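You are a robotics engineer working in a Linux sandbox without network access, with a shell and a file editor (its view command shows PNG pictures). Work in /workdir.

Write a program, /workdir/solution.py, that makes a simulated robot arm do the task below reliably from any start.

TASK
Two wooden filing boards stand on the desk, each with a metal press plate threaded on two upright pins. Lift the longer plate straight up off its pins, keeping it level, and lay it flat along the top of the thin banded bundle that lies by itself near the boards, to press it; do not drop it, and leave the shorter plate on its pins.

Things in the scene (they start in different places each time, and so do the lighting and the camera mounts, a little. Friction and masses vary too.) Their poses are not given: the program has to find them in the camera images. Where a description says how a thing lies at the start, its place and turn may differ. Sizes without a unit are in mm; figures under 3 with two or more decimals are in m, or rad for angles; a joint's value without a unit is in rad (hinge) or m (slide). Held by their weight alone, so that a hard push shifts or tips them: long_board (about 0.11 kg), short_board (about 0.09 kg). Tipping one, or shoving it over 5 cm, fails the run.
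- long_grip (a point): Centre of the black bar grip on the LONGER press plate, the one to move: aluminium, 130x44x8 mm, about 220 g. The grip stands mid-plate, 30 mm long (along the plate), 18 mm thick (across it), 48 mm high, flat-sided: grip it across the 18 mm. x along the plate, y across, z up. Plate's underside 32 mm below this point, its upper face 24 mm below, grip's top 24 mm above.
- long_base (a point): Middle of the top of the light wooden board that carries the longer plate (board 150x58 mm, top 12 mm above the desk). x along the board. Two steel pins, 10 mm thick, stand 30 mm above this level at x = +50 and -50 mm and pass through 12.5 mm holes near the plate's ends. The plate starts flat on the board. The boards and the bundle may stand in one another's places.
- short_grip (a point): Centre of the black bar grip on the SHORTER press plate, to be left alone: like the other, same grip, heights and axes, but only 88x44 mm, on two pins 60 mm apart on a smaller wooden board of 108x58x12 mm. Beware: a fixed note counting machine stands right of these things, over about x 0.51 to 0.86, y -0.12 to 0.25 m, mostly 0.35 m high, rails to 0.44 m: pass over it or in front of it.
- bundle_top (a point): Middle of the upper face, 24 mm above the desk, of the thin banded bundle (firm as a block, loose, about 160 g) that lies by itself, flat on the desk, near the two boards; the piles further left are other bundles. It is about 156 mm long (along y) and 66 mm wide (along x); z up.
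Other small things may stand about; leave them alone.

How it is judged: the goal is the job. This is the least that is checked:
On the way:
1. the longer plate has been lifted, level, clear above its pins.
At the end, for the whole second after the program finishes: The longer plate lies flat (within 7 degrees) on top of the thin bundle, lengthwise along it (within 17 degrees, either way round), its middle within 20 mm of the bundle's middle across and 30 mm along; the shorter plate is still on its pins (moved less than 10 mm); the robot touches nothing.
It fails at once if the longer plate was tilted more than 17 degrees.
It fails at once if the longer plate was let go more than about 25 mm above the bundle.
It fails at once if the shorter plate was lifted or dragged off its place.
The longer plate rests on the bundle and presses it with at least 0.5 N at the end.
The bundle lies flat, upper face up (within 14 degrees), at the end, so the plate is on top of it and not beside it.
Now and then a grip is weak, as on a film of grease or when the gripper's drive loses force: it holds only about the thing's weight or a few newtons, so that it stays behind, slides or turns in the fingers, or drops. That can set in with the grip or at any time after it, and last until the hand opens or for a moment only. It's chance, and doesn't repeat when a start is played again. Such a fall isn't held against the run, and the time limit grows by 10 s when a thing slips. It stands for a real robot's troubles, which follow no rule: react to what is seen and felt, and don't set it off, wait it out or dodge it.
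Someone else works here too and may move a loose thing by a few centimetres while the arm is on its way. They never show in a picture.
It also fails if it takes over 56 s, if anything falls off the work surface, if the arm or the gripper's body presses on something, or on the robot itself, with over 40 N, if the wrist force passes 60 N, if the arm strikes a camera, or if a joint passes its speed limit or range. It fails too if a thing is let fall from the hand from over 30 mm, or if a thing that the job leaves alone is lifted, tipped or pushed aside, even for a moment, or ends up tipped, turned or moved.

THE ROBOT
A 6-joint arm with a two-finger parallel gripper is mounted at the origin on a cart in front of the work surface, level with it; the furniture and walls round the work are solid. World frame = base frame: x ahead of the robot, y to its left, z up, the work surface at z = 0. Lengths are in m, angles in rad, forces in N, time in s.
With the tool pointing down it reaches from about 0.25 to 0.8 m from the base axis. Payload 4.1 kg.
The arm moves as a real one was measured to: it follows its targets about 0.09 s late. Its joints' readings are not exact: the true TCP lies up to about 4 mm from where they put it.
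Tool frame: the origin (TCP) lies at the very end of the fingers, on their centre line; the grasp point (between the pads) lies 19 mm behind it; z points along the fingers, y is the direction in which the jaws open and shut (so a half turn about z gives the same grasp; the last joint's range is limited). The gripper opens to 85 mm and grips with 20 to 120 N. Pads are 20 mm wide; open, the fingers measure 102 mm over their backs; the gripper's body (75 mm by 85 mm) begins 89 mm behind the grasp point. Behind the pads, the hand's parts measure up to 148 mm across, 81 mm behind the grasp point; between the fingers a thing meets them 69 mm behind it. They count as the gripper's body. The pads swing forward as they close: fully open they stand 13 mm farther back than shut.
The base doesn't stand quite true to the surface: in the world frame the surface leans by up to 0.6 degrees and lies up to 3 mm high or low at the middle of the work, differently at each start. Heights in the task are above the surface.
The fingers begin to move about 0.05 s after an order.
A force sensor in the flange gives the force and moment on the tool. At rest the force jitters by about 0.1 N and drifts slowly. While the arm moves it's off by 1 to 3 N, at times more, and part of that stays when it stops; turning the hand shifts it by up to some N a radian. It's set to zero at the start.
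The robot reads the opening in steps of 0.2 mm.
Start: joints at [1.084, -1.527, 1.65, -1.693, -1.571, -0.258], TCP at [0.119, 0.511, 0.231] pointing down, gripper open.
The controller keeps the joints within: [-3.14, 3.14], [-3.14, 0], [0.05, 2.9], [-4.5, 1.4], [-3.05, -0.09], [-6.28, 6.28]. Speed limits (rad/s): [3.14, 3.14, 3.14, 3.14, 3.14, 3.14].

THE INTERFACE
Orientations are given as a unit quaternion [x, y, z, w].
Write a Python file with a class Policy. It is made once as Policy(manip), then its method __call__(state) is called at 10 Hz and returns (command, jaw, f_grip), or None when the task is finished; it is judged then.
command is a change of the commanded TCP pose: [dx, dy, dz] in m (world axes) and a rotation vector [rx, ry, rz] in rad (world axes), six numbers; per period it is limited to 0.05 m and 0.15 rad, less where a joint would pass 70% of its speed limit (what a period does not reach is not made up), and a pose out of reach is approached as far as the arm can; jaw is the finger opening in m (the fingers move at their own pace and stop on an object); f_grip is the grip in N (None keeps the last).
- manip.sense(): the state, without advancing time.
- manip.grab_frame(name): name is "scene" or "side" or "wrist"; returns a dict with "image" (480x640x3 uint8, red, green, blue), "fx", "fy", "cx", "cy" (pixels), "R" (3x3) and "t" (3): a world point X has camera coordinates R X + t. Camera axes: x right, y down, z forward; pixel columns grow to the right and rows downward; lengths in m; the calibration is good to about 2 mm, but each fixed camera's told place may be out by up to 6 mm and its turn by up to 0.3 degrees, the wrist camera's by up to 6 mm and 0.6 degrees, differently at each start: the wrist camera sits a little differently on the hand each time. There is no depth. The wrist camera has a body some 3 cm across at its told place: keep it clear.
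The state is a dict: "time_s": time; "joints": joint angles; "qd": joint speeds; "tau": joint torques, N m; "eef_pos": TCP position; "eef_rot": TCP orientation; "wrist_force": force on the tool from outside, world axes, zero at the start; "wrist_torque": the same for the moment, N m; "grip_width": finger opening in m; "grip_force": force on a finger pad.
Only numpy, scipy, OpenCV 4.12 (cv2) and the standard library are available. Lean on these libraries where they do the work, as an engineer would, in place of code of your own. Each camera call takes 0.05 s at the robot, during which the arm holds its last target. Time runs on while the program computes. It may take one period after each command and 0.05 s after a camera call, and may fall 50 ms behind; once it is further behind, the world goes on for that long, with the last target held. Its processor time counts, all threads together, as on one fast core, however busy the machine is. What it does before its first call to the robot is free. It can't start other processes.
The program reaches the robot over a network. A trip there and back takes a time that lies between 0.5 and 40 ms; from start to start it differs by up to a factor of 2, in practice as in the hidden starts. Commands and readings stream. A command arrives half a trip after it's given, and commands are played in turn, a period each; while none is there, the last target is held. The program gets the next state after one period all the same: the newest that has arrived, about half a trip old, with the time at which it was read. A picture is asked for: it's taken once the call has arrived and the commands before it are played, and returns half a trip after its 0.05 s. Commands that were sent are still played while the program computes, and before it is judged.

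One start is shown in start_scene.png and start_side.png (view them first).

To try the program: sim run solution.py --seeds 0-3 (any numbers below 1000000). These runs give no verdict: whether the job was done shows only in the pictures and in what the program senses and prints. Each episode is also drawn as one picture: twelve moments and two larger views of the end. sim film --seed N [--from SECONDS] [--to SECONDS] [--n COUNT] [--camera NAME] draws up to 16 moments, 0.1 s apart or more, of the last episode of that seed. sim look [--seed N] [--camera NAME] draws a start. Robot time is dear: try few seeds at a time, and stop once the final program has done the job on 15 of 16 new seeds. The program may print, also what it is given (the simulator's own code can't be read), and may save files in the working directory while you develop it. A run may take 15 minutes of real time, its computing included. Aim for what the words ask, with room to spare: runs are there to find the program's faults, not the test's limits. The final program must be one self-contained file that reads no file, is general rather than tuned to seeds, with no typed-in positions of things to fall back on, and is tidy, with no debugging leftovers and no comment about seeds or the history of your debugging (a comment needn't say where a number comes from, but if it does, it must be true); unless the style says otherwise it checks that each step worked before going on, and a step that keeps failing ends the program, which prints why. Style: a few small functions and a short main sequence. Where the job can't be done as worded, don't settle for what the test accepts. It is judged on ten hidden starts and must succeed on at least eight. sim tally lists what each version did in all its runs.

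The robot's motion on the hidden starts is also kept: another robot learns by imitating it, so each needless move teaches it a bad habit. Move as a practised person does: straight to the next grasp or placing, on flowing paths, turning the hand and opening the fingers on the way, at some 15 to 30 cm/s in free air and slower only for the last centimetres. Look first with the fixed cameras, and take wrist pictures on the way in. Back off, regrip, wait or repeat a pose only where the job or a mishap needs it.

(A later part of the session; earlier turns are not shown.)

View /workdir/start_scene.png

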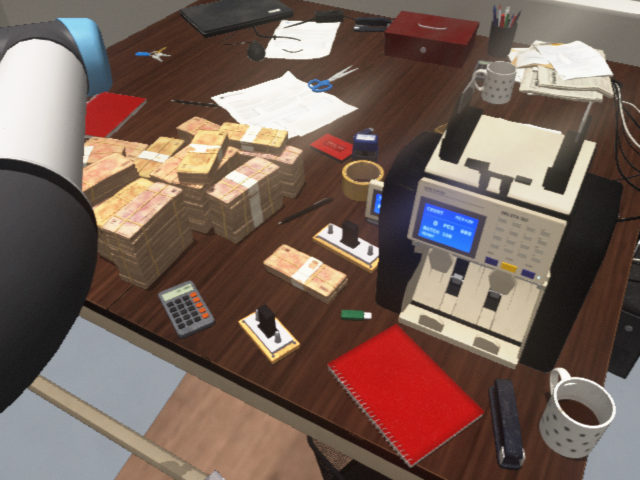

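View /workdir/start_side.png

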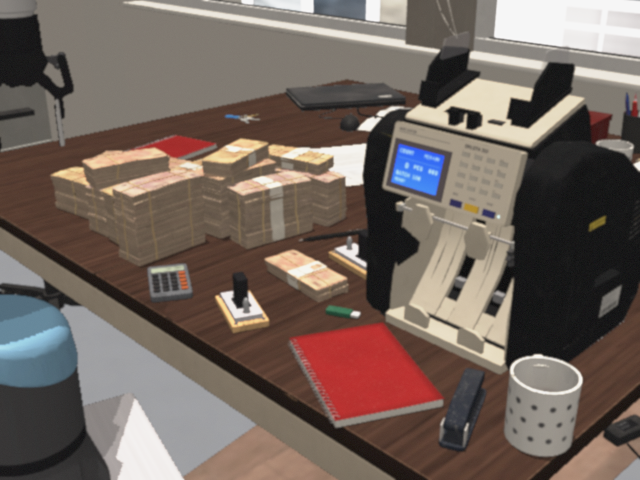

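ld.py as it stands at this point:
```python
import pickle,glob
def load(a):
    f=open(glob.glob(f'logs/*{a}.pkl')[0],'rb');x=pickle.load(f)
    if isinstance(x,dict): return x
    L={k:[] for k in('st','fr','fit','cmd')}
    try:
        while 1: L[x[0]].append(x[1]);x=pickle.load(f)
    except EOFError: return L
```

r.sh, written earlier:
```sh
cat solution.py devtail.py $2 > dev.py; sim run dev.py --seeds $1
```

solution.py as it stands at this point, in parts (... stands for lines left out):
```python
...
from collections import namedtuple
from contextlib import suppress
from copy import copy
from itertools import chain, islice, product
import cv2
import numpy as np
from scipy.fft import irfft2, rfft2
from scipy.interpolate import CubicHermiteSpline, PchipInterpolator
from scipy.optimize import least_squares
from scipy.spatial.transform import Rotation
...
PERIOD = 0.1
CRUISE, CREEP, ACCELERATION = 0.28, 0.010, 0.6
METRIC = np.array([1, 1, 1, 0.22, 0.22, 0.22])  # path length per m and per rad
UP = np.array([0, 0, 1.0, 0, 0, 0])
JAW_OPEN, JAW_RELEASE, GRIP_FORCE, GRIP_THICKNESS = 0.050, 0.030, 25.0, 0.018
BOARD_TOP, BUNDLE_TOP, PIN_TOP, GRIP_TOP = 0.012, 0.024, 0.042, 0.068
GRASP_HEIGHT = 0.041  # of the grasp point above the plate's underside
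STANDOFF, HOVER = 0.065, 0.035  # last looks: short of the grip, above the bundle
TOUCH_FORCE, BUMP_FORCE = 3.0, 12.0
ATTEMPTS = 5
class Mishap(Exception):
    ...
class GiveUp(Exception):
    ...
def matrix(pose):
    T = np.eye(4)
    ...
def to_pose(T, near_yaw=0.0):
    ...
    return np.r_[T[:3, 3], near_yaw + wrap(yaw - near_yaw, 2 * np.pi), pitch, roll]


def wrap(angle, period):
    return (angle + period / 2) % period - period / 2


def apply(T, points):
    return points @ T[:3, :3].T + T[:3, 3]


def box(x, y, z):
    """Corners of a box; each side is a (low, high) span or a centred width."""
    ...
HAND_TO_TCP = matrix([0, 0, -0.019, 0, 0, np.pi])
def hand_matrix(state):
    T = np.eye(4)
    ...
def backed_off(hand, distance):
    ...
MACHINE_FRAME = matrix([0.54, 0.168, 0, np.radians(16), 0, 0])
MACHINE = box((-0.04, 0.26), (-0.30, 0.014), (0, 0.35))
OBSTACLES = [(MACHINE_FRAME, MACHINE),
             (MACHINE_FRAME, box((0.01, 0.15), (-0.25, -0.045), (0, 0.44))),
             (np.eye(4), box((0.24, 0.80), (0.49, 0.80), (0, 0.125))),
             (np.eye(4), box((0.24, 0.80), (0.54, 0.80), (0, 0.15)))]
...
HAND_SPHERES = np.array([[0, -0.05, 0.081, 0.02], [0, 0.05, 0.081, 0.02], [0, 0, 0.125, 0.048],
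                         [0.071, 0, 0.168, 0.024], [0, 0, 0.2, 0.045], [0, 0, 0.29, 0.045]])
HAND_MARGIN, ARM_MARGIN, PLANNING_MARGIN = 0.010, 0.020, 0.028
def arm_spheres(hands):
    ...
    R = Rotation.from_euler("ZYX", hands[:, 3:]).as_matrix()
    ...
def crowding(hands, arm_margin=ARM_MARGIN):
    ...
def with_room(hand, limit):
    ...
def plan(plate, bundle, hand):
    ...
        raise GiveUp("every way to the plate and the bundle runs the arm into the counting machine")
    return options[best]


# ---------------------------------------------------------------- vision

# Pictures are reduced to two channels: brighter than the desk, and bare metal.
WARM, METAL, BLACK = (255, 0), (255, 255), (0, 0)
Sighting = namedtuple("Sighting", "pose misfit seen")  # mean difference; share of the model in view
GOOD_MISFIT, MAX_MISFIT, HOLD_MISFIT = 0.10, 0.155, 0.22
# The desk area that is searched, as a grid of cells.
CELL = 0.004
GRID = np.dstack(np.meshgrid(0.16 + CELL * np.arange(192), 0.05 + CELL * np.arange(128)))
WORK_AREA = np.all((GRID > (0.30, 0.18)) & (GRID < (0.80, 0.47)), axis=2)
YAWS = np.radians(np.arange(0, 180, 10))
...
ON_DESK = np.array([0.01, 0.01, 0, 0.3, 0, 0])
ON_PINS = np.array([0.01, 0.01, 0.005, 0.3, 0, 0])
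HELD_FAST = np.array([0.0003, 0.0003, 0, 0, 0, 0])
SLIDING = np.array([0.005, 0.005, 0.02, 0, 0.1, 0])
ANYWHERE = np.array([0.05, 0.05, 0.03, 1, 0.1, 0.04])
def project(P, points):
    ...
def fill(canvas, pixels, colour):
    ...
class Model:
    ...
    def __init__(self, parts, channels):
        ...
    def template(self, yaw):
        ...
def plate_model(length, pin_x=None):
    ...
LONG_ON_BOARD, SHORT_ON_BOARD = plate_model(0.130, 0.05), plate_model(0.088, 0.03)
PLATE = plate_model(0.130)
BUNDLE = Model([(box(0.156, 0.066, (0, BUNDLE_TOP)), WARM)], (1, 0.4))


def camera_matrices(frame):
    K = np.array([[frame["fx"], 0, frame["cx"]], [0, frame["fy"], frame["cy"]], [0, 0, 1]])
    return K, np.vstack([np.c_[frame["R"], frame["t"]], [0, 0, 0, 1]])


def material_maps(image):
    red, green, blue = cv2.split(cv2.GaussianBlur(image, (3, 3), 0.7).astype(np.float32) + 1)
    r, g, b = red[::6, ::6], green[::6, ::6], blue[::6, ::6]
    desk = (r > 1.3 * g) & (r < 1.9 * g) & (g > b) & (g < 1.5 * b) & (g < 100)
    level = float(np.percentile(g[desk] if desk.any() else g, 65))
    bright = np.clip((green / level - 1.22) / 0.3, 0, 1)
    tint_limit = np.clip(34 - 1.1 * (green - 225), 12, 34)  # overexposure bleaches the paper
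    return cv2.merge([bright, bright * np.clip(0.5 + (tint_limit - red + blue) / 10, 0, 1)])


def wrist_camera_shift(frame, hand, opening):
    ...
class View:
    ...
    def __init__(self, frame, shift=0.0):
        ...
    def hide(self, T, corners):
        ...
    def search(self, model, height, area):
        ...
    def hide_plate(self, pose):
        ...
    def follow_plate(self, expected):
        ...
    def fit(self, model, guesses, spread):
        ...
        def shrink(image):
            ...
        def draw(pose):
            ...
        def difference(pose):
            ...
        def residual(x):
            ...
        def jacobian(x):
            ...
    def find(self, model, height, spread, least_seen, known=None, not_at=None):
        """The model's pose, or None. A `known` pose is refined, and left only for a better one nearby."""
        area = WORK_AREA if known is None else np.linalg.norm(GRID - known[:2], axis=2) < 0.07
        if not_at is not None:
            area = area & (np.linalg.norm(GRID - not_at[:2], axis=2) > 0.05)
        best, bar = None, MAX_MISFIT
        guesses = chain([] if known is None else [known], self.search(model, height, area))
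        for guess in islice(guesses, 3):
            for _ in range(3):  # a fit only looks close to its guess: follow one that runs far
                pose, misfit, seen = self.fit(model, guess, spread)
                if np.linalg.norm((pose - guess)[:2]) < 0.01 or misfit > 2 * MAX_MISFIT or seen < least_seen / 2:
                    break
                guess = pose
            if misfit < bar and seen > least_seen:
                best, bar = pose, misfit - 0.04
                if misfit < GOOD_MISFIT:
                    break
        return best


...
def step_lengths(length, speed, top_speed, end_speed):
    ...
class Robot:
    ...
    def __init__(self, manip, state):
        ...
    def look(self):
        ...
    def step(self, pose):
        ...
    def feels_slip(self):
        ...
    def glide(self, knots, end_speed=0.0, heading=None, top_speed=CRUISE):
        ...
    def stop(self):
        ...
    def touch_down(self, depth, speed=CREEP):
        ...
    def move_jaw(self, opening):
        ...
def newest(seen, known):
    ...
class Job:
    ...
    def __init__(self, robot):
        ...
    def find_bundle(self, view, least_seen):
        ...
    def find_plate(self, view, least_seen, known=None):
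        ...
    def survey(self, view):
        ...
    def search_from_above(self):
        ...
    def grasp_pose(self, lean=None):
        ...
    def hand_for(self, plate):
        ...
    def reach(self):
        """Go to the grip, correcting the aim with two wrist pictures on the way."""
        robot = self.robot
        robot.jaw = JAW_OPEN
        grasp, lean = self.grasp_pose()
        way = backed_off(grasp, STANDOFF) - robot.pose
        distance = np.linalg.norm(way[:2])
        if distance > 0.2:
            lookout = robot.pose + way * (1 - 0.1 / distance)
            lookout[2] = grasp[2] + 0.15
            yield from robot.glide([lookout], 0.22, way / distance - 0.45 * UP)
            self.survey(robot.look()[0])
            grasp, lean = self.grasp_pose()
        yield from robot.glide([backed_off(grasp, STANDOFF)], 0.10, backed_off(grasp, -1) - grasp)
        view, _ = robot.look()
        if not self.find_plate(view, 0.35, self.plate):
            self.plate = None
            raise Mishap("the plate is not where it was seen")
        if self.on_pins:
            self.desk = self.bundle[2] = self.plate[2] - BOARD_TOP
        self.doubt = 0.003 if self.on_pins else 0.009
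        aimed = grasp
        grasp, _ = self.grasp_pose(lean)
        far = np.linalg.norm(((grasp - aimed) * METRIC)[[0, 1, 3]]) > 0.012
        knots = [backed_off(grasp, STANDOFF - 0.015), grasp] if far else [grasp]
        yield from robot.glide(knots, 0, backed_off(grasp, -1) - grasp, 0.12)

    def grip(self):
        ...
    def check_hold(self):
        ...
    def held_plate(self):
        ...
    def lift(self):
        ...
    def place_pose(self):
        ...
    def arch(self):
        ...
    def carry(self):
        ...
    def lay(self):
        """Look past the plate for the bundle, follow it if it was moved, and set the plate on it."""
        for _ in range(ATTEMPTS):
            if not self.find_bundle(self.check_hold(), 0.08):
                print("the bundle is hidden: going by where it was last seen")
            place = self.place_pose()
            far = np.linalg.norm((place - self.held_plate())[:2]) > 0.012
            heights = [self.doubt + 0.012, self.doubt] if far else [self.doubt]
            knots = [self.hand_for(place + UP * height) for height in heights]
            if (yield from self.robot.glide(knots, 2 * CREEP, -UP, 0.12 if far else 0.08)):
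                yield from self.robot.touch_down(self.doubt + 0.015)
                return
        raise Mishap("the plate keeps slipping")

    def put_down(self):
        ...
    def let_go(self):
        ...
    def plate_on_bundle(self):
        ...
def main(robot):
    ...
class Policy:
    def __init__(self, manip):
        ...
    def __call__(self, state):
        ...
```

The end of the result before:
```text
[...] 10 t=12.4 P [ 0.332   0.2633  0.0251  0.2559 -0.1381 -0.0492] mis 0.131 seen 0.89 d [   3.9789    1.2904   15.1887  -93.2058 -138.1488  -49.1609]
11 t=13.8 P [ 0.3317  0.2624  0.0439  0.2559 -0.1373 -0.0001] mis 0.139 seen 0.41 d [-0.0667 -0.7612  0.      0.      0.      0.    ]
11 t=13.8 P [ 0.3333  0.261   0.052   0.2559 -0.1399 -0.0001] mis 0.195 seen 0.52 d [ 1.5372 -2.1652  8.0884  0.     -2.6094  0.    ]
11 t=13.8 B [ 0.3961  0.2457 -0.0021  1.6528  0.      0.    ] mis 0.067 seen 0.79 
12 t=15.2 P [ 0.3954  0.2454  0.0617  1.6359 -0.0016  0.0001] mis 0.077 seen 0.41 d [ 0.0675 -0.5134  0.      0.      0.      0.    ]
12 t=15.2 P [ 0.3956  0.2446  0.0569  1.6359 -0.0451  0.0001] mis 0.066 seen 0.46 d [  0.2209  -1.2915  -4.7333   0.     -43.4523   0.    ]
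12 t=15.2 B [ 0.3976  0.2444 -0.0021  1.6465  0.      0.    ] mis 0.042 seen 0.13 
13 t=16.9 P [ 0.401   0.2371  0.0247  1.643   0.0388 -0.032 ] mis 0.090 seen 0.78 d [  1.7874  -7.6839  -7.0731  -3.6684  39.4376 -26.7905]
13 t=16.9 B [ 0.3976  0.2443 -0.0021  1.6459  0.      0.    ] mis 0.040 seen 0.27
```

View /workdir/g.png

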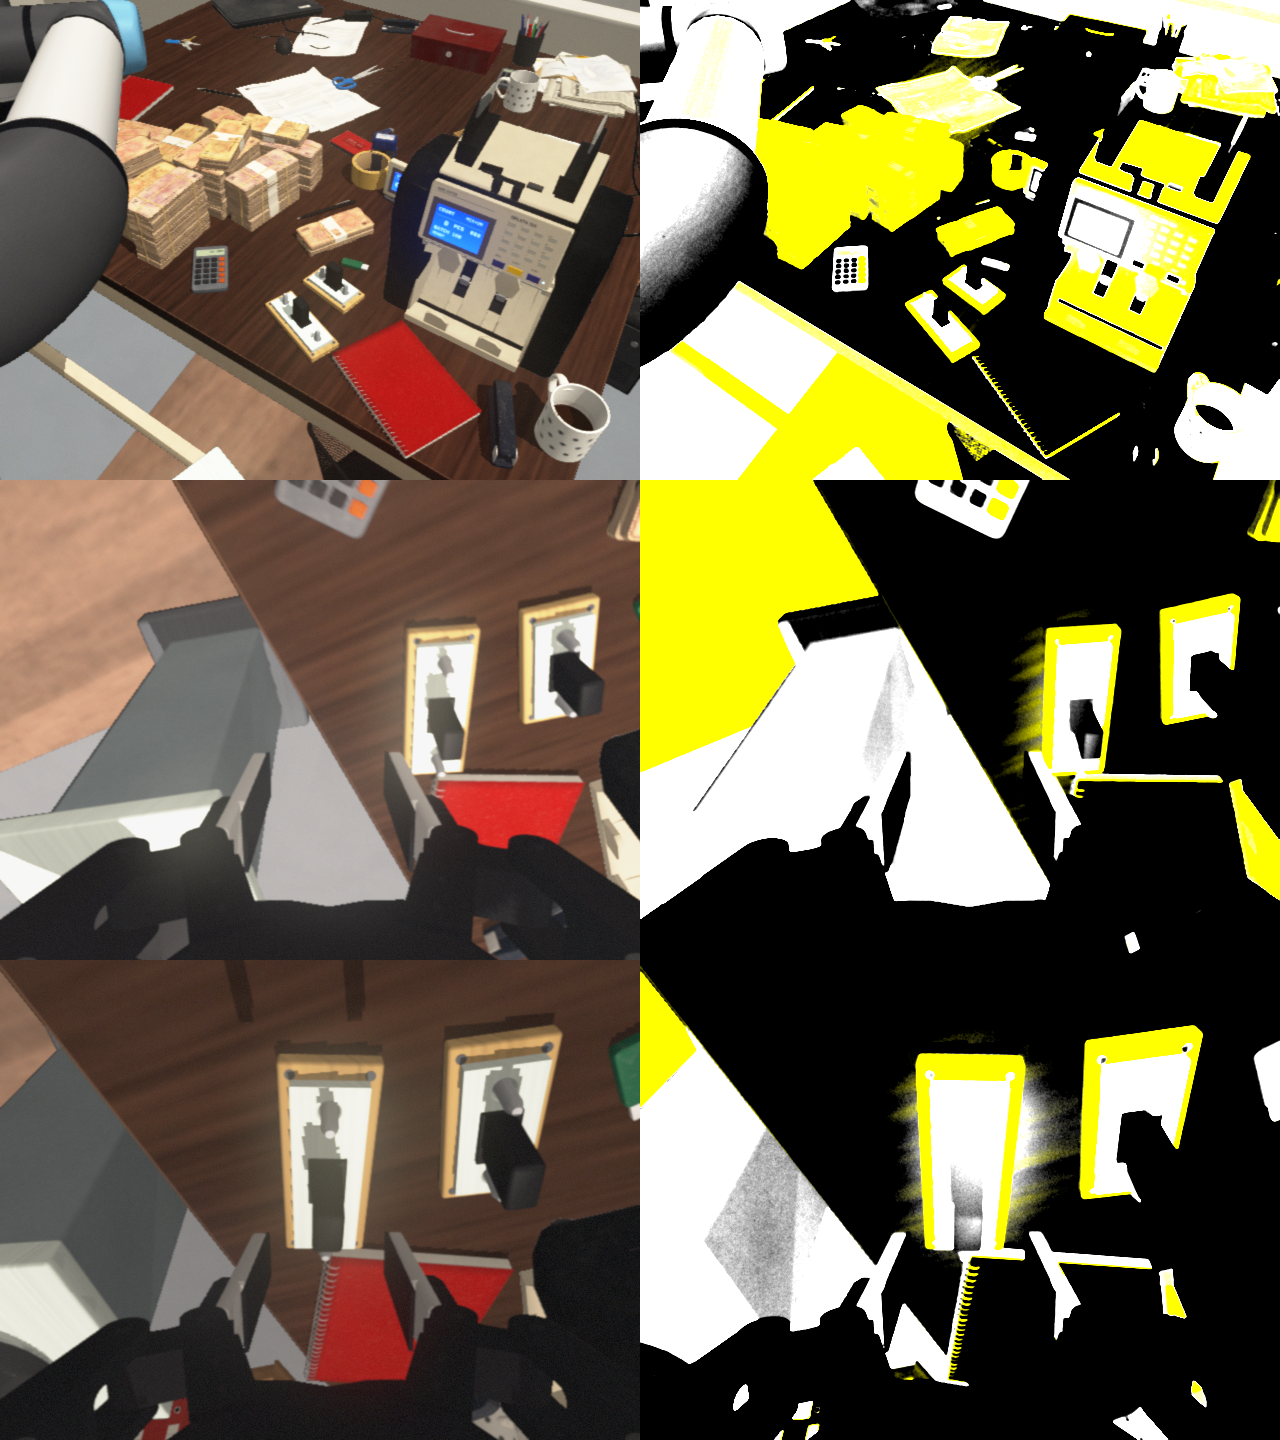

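```bash
cd /workdir && cat > gl.py <<'E'
from ld import load
import cv2,numpy as np,glob
L=load('958803')
im=L['fr'][3][1]['image']
print(im[200,200:450:6,1]); print(im[130:290:6,325,1])
lin=(im[...,1]/255.)**2.2
sat=(im.min(axis=2)>240).astype('f4')
print(im[150:280:10,300], im[150:280:10,355])
desk=np.zeros(sat.shape,bool);desk[0:270,200:272]=1;desk[0:270,388:435]=1;desk[60:85,272:388]=0
for s in (10,15,20,30,40,60):
    b=cv2.GaussianBlur(sat,(0,0),s)
    A=np.c_[b[desk],np.ones(desk.sum())];c,r,*_=np.linalg.lstsq(A,lin[desk],rcond=None);print(s,c,np.sqrt(r/desk.sum()),b[210,325],lin[210,325])
for f in sorted(glob.glob('logs/*')):
    try: L=load(f[-10:-4])
    except Exception as e: print(f,e);continue
    print(f[-10:-4],[int((x[1]['image'].min(axis=2)>240).sum()/100) for x in L['fr']][:10])
E
python3 gl.py
```

```text
[ 49  49  49  54  53  52  52  54  58  62  63  66  70  72 165 177 241 213
 105  82  84  86  86  87  89 242 244 240 181  85  81  79  79  78  73  68
  67  62  60  61  74 168]
[151 150 124 123 124 125 127 158 153 153 152 150  82  80  79  79  77  76
  75  75  70  74  75  76  73  71  70]
[[241 241 233]
 [241 240 232]
 [241 240 232]
 [239 239 229]
 [240 239 230]
 [239 239 230]
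 [239 239 230]
 [239 238 228]
 [238 238 228]
 [238 238 227]
 [237 237 226]
 [236 236 225]
 [235 235 224]] [[243 243 236]
 [244 244 237]
 [244 244 237]
 [244 244 238]
 [243 243 237]
 [243 243 236]
 [243 243 236]
 [243 243 235]
 [243 243 235]
 [243 242 234]
 [242 242 234]
 [241 241 232]
 [239 238 226]]
10 [0.         0.03736925] [] 0.0 0.08241420588845923
15 [0.         0.03736925] [] 0.0 0.08241420588845923
20 [0.         0.03736925] [] 0.0 0.08241420588845923
30 [0.         0.03736925] [] 0.0 0.08241420588845923
40 [0.         0.03736925] [] 0.0 0.08241420588845923
60 [0.         0.03736925] [] 0.0 0.08241420588845923
620075 [0, 38, 48, 0, 0, 0, 44, 0]
974788 [0, 110, 70, 70, 66, 59, 49, 0]
679012 [6, 107, 49, 67, 46, 16, 27, 35, 25, 21]
773800 [0, 112, 1, 0, 0, 0, 0]
786762 [0, 107, 59, 1, 0, 67, 81]
135239 [2, 132, 68, 71, 80, 38, 21]
299174 [0, 107, 58, 0, 79, 49, 79]
157902 [11, 95, 54, 41, 51, 27]
688535 [6, 107, 61, 71, 33, 14, 46]
156246 [5, 47, 62, 42, 62, 46, 51, 67]
533412 [7, 127, 0, 40, 22, 55, 50]
130636 [11, 95, 50, 41, 52, 21, 30]
214840 [0, 57, 56, 38, 10, 2, 21]
140960 [7, 113, 47, 0, 0, 0, 0]
853372 [10, 119, 69, 75, 57, 14, 44]
053790 [2, 132, 72, 71, 72, 73, 78, 37, 20]
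578200 [6, 107, 61, 72, 34, 31, 42, 18, 56, 20]
199091 [0, 112, 1, 0, 0, 0, 0, 0, 78, 72]
622786 [0, 38, 54, 0, 0, 0, 72, 0]
522568 [0, 112, 1, 0, 0, 79, 72, 34, 0, 0]
046759 [7, 113, 47, 0, 0, 1, 4, 11]
753598 [0, 131, 80, 60, 66, 10, 23]
809191 [15, 114, 43, 37, 53, 62, 43]
708331 [5, 122, 37, 0, 0, 29, 71]
189391 [0, 63, 69, 75, 21, 85, 73, 48, 39, 40]
958803 [3, 42, 87, 0, 0, 61, 35, 59, 0, 0]
```

```bash
cd /workdir && cat > gl.py <<'E'
from ld import load
import cv2,numpy as np,glob
L=load('958803')
im=L['fr'][3][1]['image']
lin=(im[...,1]/255.)**2.2
desk=np.zeros(lin.shape,bool);desk[0:270,200:272]=1;desk[0:270,388:435]=1;desk[0:60,272:388]=1
sat=np.clip((im[...,1].astype('f4')-215)/25,0,1)
for s in (10,15,20,25,30,40,60):
    b=cv2.GaussianBlur(sat,(0,0),s)
    A=np.c_[b[desk],np.ones(desk.sum())];c,r,*_=np.linalg.lstsq(A,lin[desk],rcond=None);print(s,c,np.sqrt(r/desk.sum()),b[210,325],lin[210,325])
o=[]
for a in '620075 974788 679012 773800 786762 135239 299174 157902 156246 533412 214840 140960 853372 753598 809191 708331 189391 958803'.split():
    L=load(a);o.append(cv2.resize(L['fr'][min(3,len(L['fr'])-1)][1]['image'][...,::-1],(400,300)).copy());cv2.putText(o[-1],a,(5,20),0,.7,(0,255,255),2)
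cv2.imwrite('g.png',np.vstack([np.hstack(o[i:i+4]) for i in range(0,16,4)]))
E
python3 gl.py
```

View /workdir/g.png

```text
10 [2.24807089 0.03409709] [0.01200816] 0.040871747 0.08241420588845923
15 [0.66560951 0.03242772] [0.01068862] 0.15934505 0.08241420588845923
20 [0.42703829 0.03047431] [0.00919905] 0.24183568 0.08241420588845923
25 [0.34053694 0.02872481] [0.00794548] 0.2752609 0.08241420588845923
30 [0.28996887 0.02749034] [0.00727826] 0.27987072 0.08241420588845923
40 [0.24296191 0.02572816] [0.00694398] 0.2515175 0.08241420588845923
60 [0.25438858 0.02172338] [0.0070393] 0.17440765 0.08241420588845923
```

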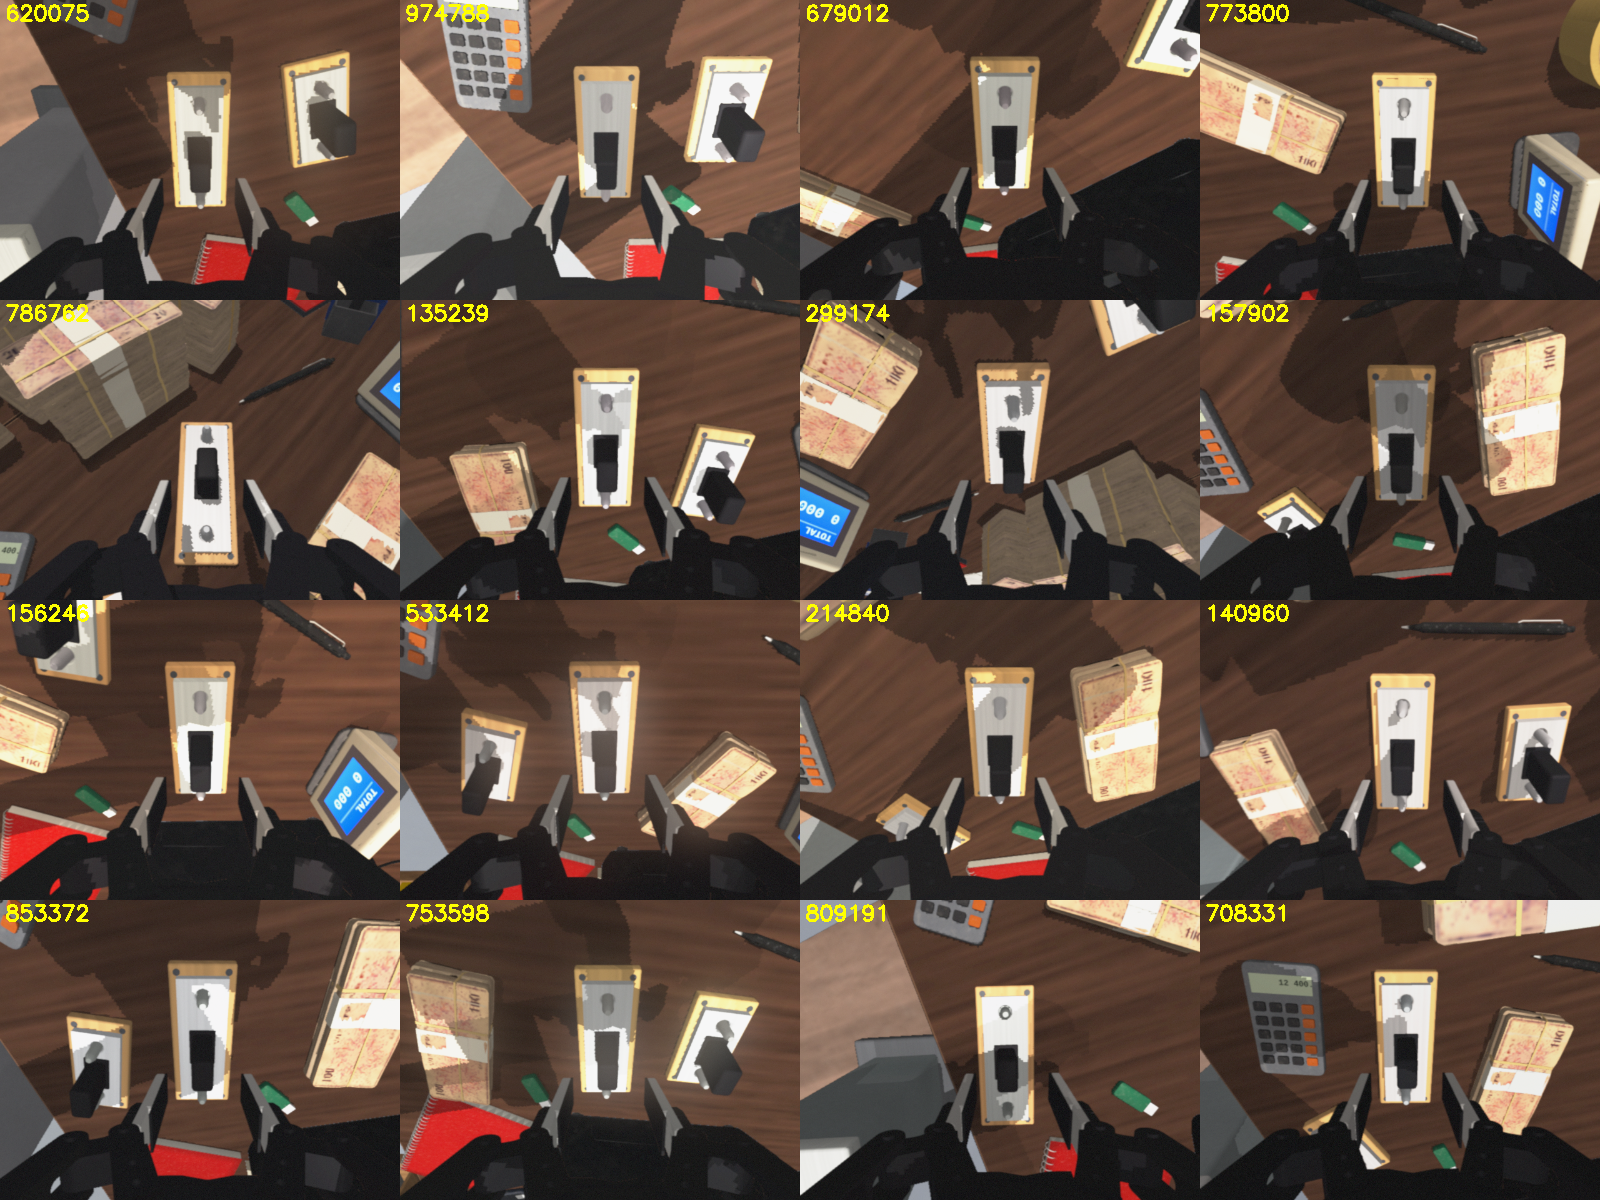

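```bash
cd /workdir && cp solution.py v16.py && python3 - <<'E'
s=open('solution.py').read()
old=s[s.index('def material_maps'):s.index('    tint_limit =')]
new='''def glare(green):
    """Light that the lens spreads round overexposed spots, as strong as the dark things near them allow."""
    halo = cv2.GaussianBlur(np.clip((green - 215) / 25, 0, 1), (0, 0), 6)
    near = halo > 0.08
    return halo * (np.percentile(green[near] ** GAMMA / halo[near], 3) if near.any() else 0)


def material_maps(image):
    red, green, blue = cv2.split(cv2.GaussianBlur(image, (3, 3), 0.7).astype(np.float32) + 1)
    r, g, b = red[::6, ::6], green[::6, ::6], blue[::6, ::6]
    veil = glare(g)
    desk = (r > 1.3 * g) & (r < 1.9 * g) & (g > b) & (g < 1.5 * b) & (g < 100)
    level = float(np.percentile(g[desk] if desk.any() else g, 65))
    threshold = cv2.resize(np.float32(((1.22 * level) ** GAMMA + veil) ** (1 / GAMMA)), green.shape[::-1])
    bright = np.clip((green - threshold) / (0.3 * level), 0, 1)
'''
s=s.replace(old,new).replace('WARM, METAL, BLACK =','GAMMA = 2.2\nWARM, METAL, BLACK =')
open('solution.py','w').write(s)
E
cat > rg.py <<'E'
from ld import load
import glob,numpy as np,cv2,time
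import solution as N, v16 as O
np.set_printoptions(precision=1,suppress=True,linewidth=200)
o=[]
for f in sorted(glob.glob('logs/*')):
    a=f[-10:-4];L=load(a);seen=set()
    for k,n,P,g,res,vis in L['fit']:
        if (k,n) in seen or k>6 or res[1]>0.25 or res[2]<.1: continue
        seen.add((k,n));r=[]
        for M in (O,N):
            v=M.View(L['fr'][k][1]);v.P=P;v.visible=np.float32(vis)
            m,sp={'P':(M.PLATE,M.HELD_FAST),'B':(M.BUNDLE,M.ON_DESK),'L':(M.LONG_ON_BOARD,M.ON_PINS),'S':(M.SHORT_ON_BOARD,M.ON_DESK)}[n]
            r.append(v.fit(m,g,sp))
        d=(r[1].pose-r[0].pose)[:4]*[1e3,1e3,1e3,57]
        o.append((r[0].misfit,r[1].misfit))
        if abs(r[0].misfit-r[1].misfit)>.012 or abs(d).max()>2: print(a,k,n,'%.3f -> %.3f'%o[-1],d,'z %.1f'%(r[1].pose[2]*1e3))
print(len(o),np.mean(o,axis=0)*1e3)
im=L['fr'][3][1]['image']
for M in (O,N):
    t=time.process_time();[M.material_maps(im) for _ in range(10)];print((time.process_time()-t)*100,'ms')
E
python3 rg.py
```

```text
620075 1 L 0.066 -> 0.063 [ 2.6  3.3 -5.1 -0.1] z 2.4
620075 2 L 0.059 -> 0.037 [ 0.7 -1.9 -4.8  0. ] z 1.6
620075 6 B 0.055 -> 0.038 [-0.6 -0.5  0.  -1. ] z -2.0
974788 1 L 0.061 -> 0.061 [ 0.9  1.5 -2.2  0.2] z 3.6
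679012 1 L 0.063 -> 0.059 [-2.2 -1.8  3.  -0.3] z 7.7
773800 1 L 0.049 -> 0.051 [ 2.6  2.2 -3.2 -0.5] z 17.8
786762 2 B 0.094 -> 0.100 [ 5.1  0.7  0.  -0.4] z 0.0
786762 5 P 0.164 -> 0.143 [0. 0. 0. 0.] z 52.5
135239 1 L 0.051 -> 0.049 [ 2.7  3.5 -4.2 -0.1] z 17.6
299174 1 B 0.246 -> 0.246 [ 1.8  2.1  0.  -0.5] z 0.0
157902 1 L 0.055 -> 0.057 [ 5.6  6.5 -8.9  0.3] z 6.9
157902 2 B 0.073 -> 0.086 [ 0.9 -0.3  0.  -0.8] z 0.0
688535 2 B 0.116 -> 0.122 [1.9 2.5 0.  1.5] z 0.0
688535 2 S 0.210 -> 0.202 [-0.4 -0.5  0.   3.6] z 12.0
156246 4 B 0.070 -> 0.088 [-0.6  1.1  0.  -1.2] z -9.1
533412 1 L 0.045 -> 0.046 [-1.2 -1.4  2.   0.1] z 15.3
533412 3 L 0.059 -> 0.034 [ 0.1 -0.9 -1.8 -0. ] z 6.2
533412 4 B 0.099 -> 0.174 [ 7.4  1.8  0.  -0.6] z -5.8
533412 5 P 0.061 -> 0.078 [ 0.  -0.1  0.   0. ] z 57.9
533412 5 B 0.090 -> 0.057 [-4.   0.2  0.  -1.9] z -5.8
533412 6 B 0.146 -> 0.092 [-4.1  0.   0.  -1.9] z -5.8
130636 1 L 0.055 -> 0.057 [ 5.6  6.5 -8.9  0.3] z 6.9
214840 1 L 0.073 -> 0.071 [ 2.7  2.5 -4.   0.1] z 21.6
853372 1 L 0.046 -> 0.044 [-1.2 -1.3  2.3  0.4] z 7.6
053790 1 L 0.051 -> 0.049 [ 2.7  3.5 -4.2 -0.1] z 17.6
578200 2 S 0.183 -> 0.190 [ 0.3 -1.6  0.  -3.8] z 12.0
622786 2 L 0.057 -> 0.033 [ 0.2 -1.3 -3.  -0.2] z 3.4
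622786 6 B 0.054 -> 0.033 [-0.8 -0.3  0.  -0.6] z -3.5
753598 3 L 0.053 -> 0.030 [ 0.1 -0.9 -1.3 -0.3] z 5.4
189391 5 B 0.127 -> 0.129 [-2.9 -1.   0.   0.2] z -2.1
958803 1 L 0.057 -> 0.057 [ 3.1  3.6 -5.4  0.3] z 2.4
958803 2 L 0.097 -> 0.074 [ 0.8 -2.4 -4.7 -0.8] z 7.1
958803 3 L 0.159 -> 0.117 [-0.3 -0.6 -0.6 -0.4] z 13.4
958803 4 L 0.160 -> 0.104 [-0.2 -0.4 -0.8 -0.3] z 12.8
958803 5 L 0.205 -> 0.217 [-0.1  0.2 -1.2  0.3] z 30.7
958803 6 L 0.032 -> 0.033 [-1.6 -0.9 -3.   0.2] z 0.4
292 [73.7 72.7]
10.880299599999965 ms
6.647192199999985 ms
```

```bash
cd /workdir && cat > mm.py <<'E'
from ld import load
import cv2,numpy as np,sys
import solution as N,v16 as O
o=[]
for a in sys.argv[1:]:
    a,k=a.split(':');im=load(a)['fr'][int(k)][1]['image']
    o.append(cv2.resize(np.hstack([im[...,::-1]]+[(np.dstack([m[...,1],m[...,0],m[...,0]])*255).astype('u1') for m in (O.material_maps(im),N.material_maps(im))]),None,fx=.75,fy=.75))
cv2.imwrite('g.png',np.vstack(o))
E
python3 mm.py 958803:3 533412:4 533412:5 156246:4
```

View /workdir/g.png

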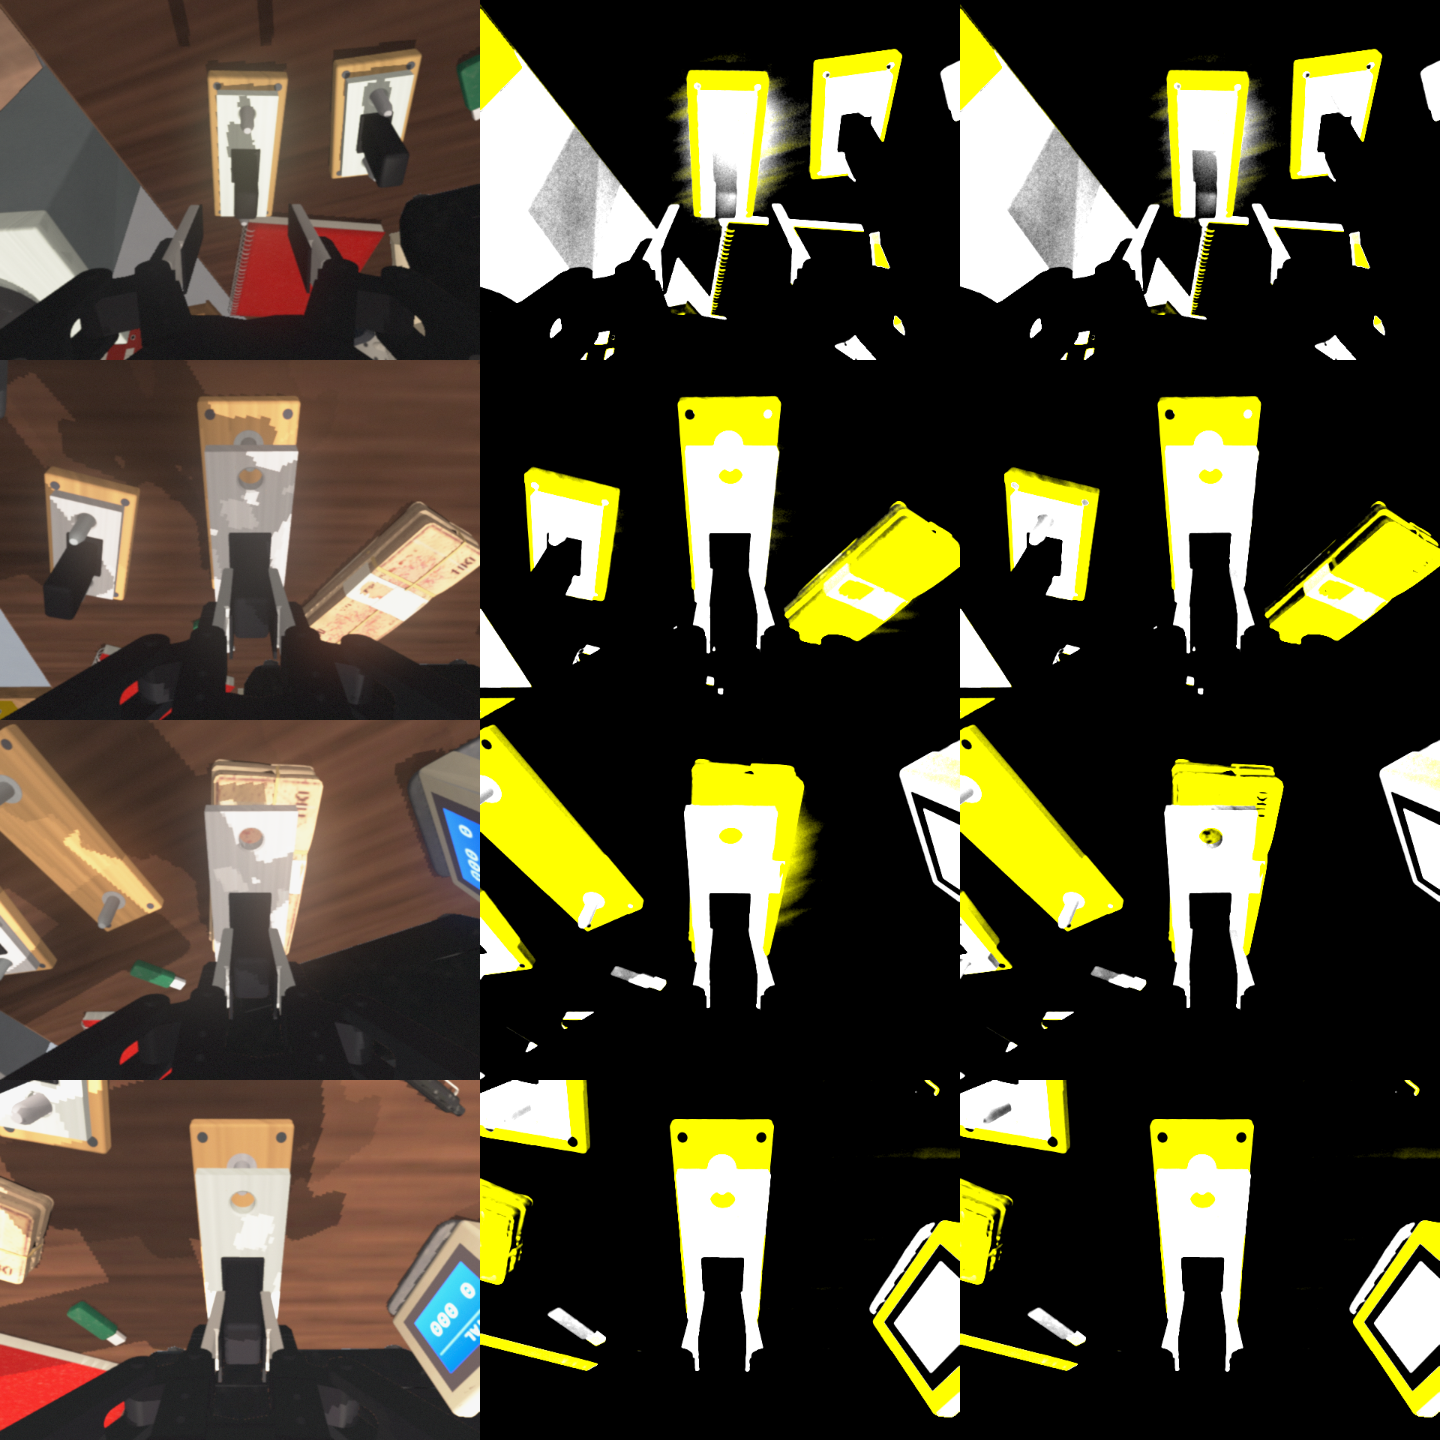

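```bash
cd /workdir && cat > rg2.py <<'E'
from ld import load
import glob,numpy as np,cv2,itertools
import solution as N
from multiprocessing import Pool
cases=[]
for f in sorted(glob.glob('logs/*')):
    a=f[-10:-4];L=load(a);seen=set()
    for k,n,P,g,res,vis in L['fit']:
        if (k,n) in seen or k>6 or k<2 or res[1]>0.19 or res[2]<.1: continue
        seen.add((k,n));cases.append((a,k,n,P,np.array(res[0]),vis,L['fr'][k][1]))
def run(p):
    ch,t0,w,sig,pc,dk,loc=p
    def mm(image):
        red, green, blue = cv2.split(cv2.GaussianBlur(image, (3, 3), 0.7).astype(np.float32) + 1)
        r, g, b = red[::6, ::6], green[::6, ::6], blue[::6, ::6]
        halo = cv2.GaussianBlur(np.clip(({'g':g,'b':b}[ch] - t0) / w, 0, 1), (0, 0), sig);d={'g':g,'b':b}[dk]**2.2
        near=halo>.08
        if loc: veil=halo*cv2.blur(cv2.erode(np.minimum(d/(halo+1e-3),.4*255**2.2),np.ones((loc,loc))),(loc//2,loc//2))
        else: veil=halo*(np.percentile(d[near]/halo[near],pc) if near.any() else 0)
        desk = (r > 1.3 * g) & (r < 1.9 * g) & (g > b) & (g < 1.5 * b) & (g < 100)
        level = float(np.percentile(g[desk] if desk.any() else g, 65))
        threshold = cv2.resize(np.float32(((1.22 * level) ** 2.2 + veil) ** (1 / 2.2)), green.shape[::-1])
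        bright = np.clip((green - threshold) / (0.3 * level), 0, 1)
        tint_limit = np.clip(34 - 1.1 * (green - 225), 12, 34)
        return cv2.merge([bright, bright * np.clip(0.5 + (tint_limit - red + blue) / 10, 0, 1)])
    N.material_maps=mm;M=N;o=[]
    for a,k,n,P,g,vis,fr in cases:
        v=M.View(fr);v.P=P;v.visible=np.float32(vis)
        m,sp={'P':(M.PLATE,M.HELD_FAST),'B':(M.BUNDLE,M.ON_DESK),'L':(M.LONG_ON_BOARD,M.ON_PINS),'S':(M.SHORT_ON_BOARD,M.ON_DESK)}[n]
        o.append(v.fit(m,g,sp).misfit)
    return np.array(o)
ps=[('g',300,25,6,3,'g',0),('g',215,25,6,3,'g',0),('b',215,20,6,3,'g',0),('b',220,15,6,3,'g',0),('b',220,15,6,10,'g',0),('g',230,12,6,3,'g',0),('g',230,12,6,10,'b',0),('b',220,15,6,3,'b',0),('b',215,20,6,3,'b',15),('b',215,20,6,3,'g',21),('b',220,15,6,3,'g',15),('g',230,12,6,3,'b',15)]
R=Pool(4).map(run,ps);ids=[c[:3] for c in cases]
for p,r in zip(ps,R):
    d=r-R[0];print(p,'mean %.4f'%r.mean(),'206: %.3f'%r[ids.index(('958803',3,'L'))],'533412 5B %.3f'%r[ids.index(('533412',5,'B'))],'worse',[(ids[i],round(d[i],3)) for i in np.argsort(-d)[:2]])
E
python3 rg2.py 2>&1 | sed 's/np.float..//g'
```

```text
('g', 300, 25, 6, 3, 'g', 0) mean 0.0667 206: 0.166 533412 5B 0.090 worse [(('620075', 2, 'L'), (0.0)), (('620075', 3, 'L'), (0.0))]
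('g', 215, 25, 6, 3, 'g', 0) mean 0.0653 206: 0.126 533412 5B 0.060 worse [(('533412', 4, 'B'), (0.054)), (('578200', 6, 'P'), (0.018))]
('b', 215, 20, 6, 3, 'g', 0) mean 0.0644 206: 0.115 533412 5B 0.043 worse [(('533412', 4, 'B'), (0.022)), (('786762', 5, 'P'), (0.018))]
('b', 220, 15, 6, 3, 'g', 0) mean 0.0644 206: 0.114 533412 5B 0.045 worse [(('533412', 4, 'B'), (0.024)), (('786762', 5, 'P'), (0.018))]
('b', 220, 15, 6, 10, 'g', 0) mean 0.0646 206: 0.046 533412 5B 0.041 worse [(('533412', 4, 'B'), (0.035)), (('622786', 3, 'L'), (0.031))]
('g', 230, 12, 6, 3, 'g', 0) mean 0.0648 206: 0.113 533412 5B 0.056 worse [(('533412', 4, 'B'), (0.037)), (('156246', 4, 'B'), (0.015))]
('g', 230, 12, 6, 10, 'b', 0) mean 0.0645 206: 0.052 533412 5B 0.052 worse [(('533412', 4, 'B'), (0.033)), (('156246', 4, 'B'), (0.028))]
('b', 220, 15, 6, 3, 'b', 0) mean 0.0644 206: 0.118 533412 5B 0.041 worse [(('533412', 4, 'B'), (0.02)), (('786762', 5, 'P'), (0.018))]
('b', 215, 20, 6, 3, 'b', 15) mean 0.0642 206: 0.051 533412 5B 0.041 worse [(('533412', 4, 'B'), (0.018)), (('533412', 2, 'B'), (0.015))]
('b', 215, 20, 6, 3, 'g', 21) mean 0.0641 206: 0.046 533412 5B 0.041 worse [(('533412', 4, 'B'), (0.021)), (('786762', 2, 'B'), (0.019))]
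('b', 220, 15, 6, 3, 'g', 15) mean 0.0646 206: 0.046 533412 5B 0.041 worse [(('533412', 4, 'B'), (0.024)), (('786762', 2, 'B'), (0.023))]
('g', 230, 12, 6, 3, 'b', 15) mean 0.0645 206: 0.051 533412 5B 0.044 worse [(('533412', 4, 'B'), (0.03)), (('156246', 4, 'B'), (0.026))]
```

```bash
cd /workdir && python3 - <<'E'
s=open('solution.py').read()
def rep(a,b):
    global s
    assert s.count(a)==1,a
    s=s.replace(a,b)
rep(s[s.index('def glare'):s.index('def material_maps')],'''def glare(blue):
    """Light that the lens spreads round white highlights, as strong as the darkest spot nearby allows."""
    halo = cv2.GaussianBlur(np.clip((blue - 215) / 20, 0, 1), (0, 0), 6)
    strength = np.minimum(blue ** GAMMA / (halo + 1e-3), 0.4 * 255 ** GAMMA)
    return halo * cv2.blur(cv2.erode(strength, np.ones((15, 15))), (7, 7))


''')
rep("    veil = glare(g)\n","")
rep("np.float32(((1.22 * level) ** GAMMA + veil) ** (1 / GAMMA)), green.shape[::-1])","((1.22 * level) ** GAMMA + glare(b)) ** (1 / GAMMA), green.shape[::-1])")
rep(s[s.index("        for guess in islice(guesses, 3):"):s.index("        return best\n")],'''        for start in islice(guesses, 3):
            guess = start
            for _ in range(3):  # a fit only looks close to its guess: follow one that runs far
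                pose, misfit, seen = self.fit(model, guess, spread)
                if np.linalg.norm((pose - guess)[:2]) < 0.01 or misfit > 2 * MAX_MISFIT or seen < least_seen / 2:
                    break
                guess = pose
            turned = known is not None and abs(wrap(pose[3] - known[3], np.pi)) > 0.5
            sure = seen > (0.55 if turned else least_seen)
            glimpsed = start is known and seen > 0.1 and not turned  # enough to rule out worse matches
            if misfit < bar and abs(pose[2] - height) < 0.035 and (sure or glimpsed):
                best, bar = pose if sure else None, misfit - 0.04
                if misfit < GOOD_MISFIT:
                    break
''')
rep('''            far = np.linalg.norm((place - self.held_plate())[:2]) > 0.012
''','''            miss = sideways(place - self.held_plate())
            if miss > 0.05:
                yield from self.robot.stop()
                yield from self.carry()
                continue
            far = miss > 0.015
''')
rep('raise Mishap("the plate keeps slipping")','raise Mishap("cannot settle the plate over the bundle")')
rep("far = np.linalg.norm(((grasp - aimed) * METRIC)[[0, 1, 3]]) > 0.012","far = sideways(grasp - aimed) > 0.012")
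rep('''def apply(T, points):''','''def sideways(change):
    """Length of the level part of a change of pose, its turn included."""
    return np.linalg.norm((change * METRIC)[[0, 1, 3]])


def apply(T, points):''')
open('solution.py','w').write(s)
E
sh r.sh 205-206
```

```text
seed 205: ran (8.42 s)
  peaks (forces smoothed over 0.04 s; joint_speed as a share of its limit): {'wrist_N': 18.74, 'joint_speed': 0.33}; upsets: ['bundle was moved 21 mm at 2.4 s']
  printed:
    log 052321
    plan [50. 35. 93.]
    plan [51. 35. 94.]
    rel [ 4.  -0.1 28.7  0.4  0.   0. ]
    done: the plate lies on the bundle
    shift [-1.6375 -5.1973 -3.5101] crowd 0.0
seed 206: ran (8.61 s, 0.07 s of it while the program computed)
  peaks (forces smoothed over 0.04 s; joint_speed as a share of its limit): {'wrist_N': 8.51, 'joint_speed': 0.36}; upsets: ['bundle was moved 22 mm at 4.4 s']
  printed:
    log 370699
    plan [ 84.  25. 168.]
    plan [ 86.  25. 168.]
    rel [ 1.5  0.1 26.7  0.4  0.   0. ]
    done: the plate lies on the bundle
    shift [ 0.8287 -3.5219 -0.0002] crowd 0.0
seed 205 drawn, picture: /workdir/pics/film_60_205.png
seed 206 drawn, picture: /workdir/pics/film_60_206.png
2 run
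```

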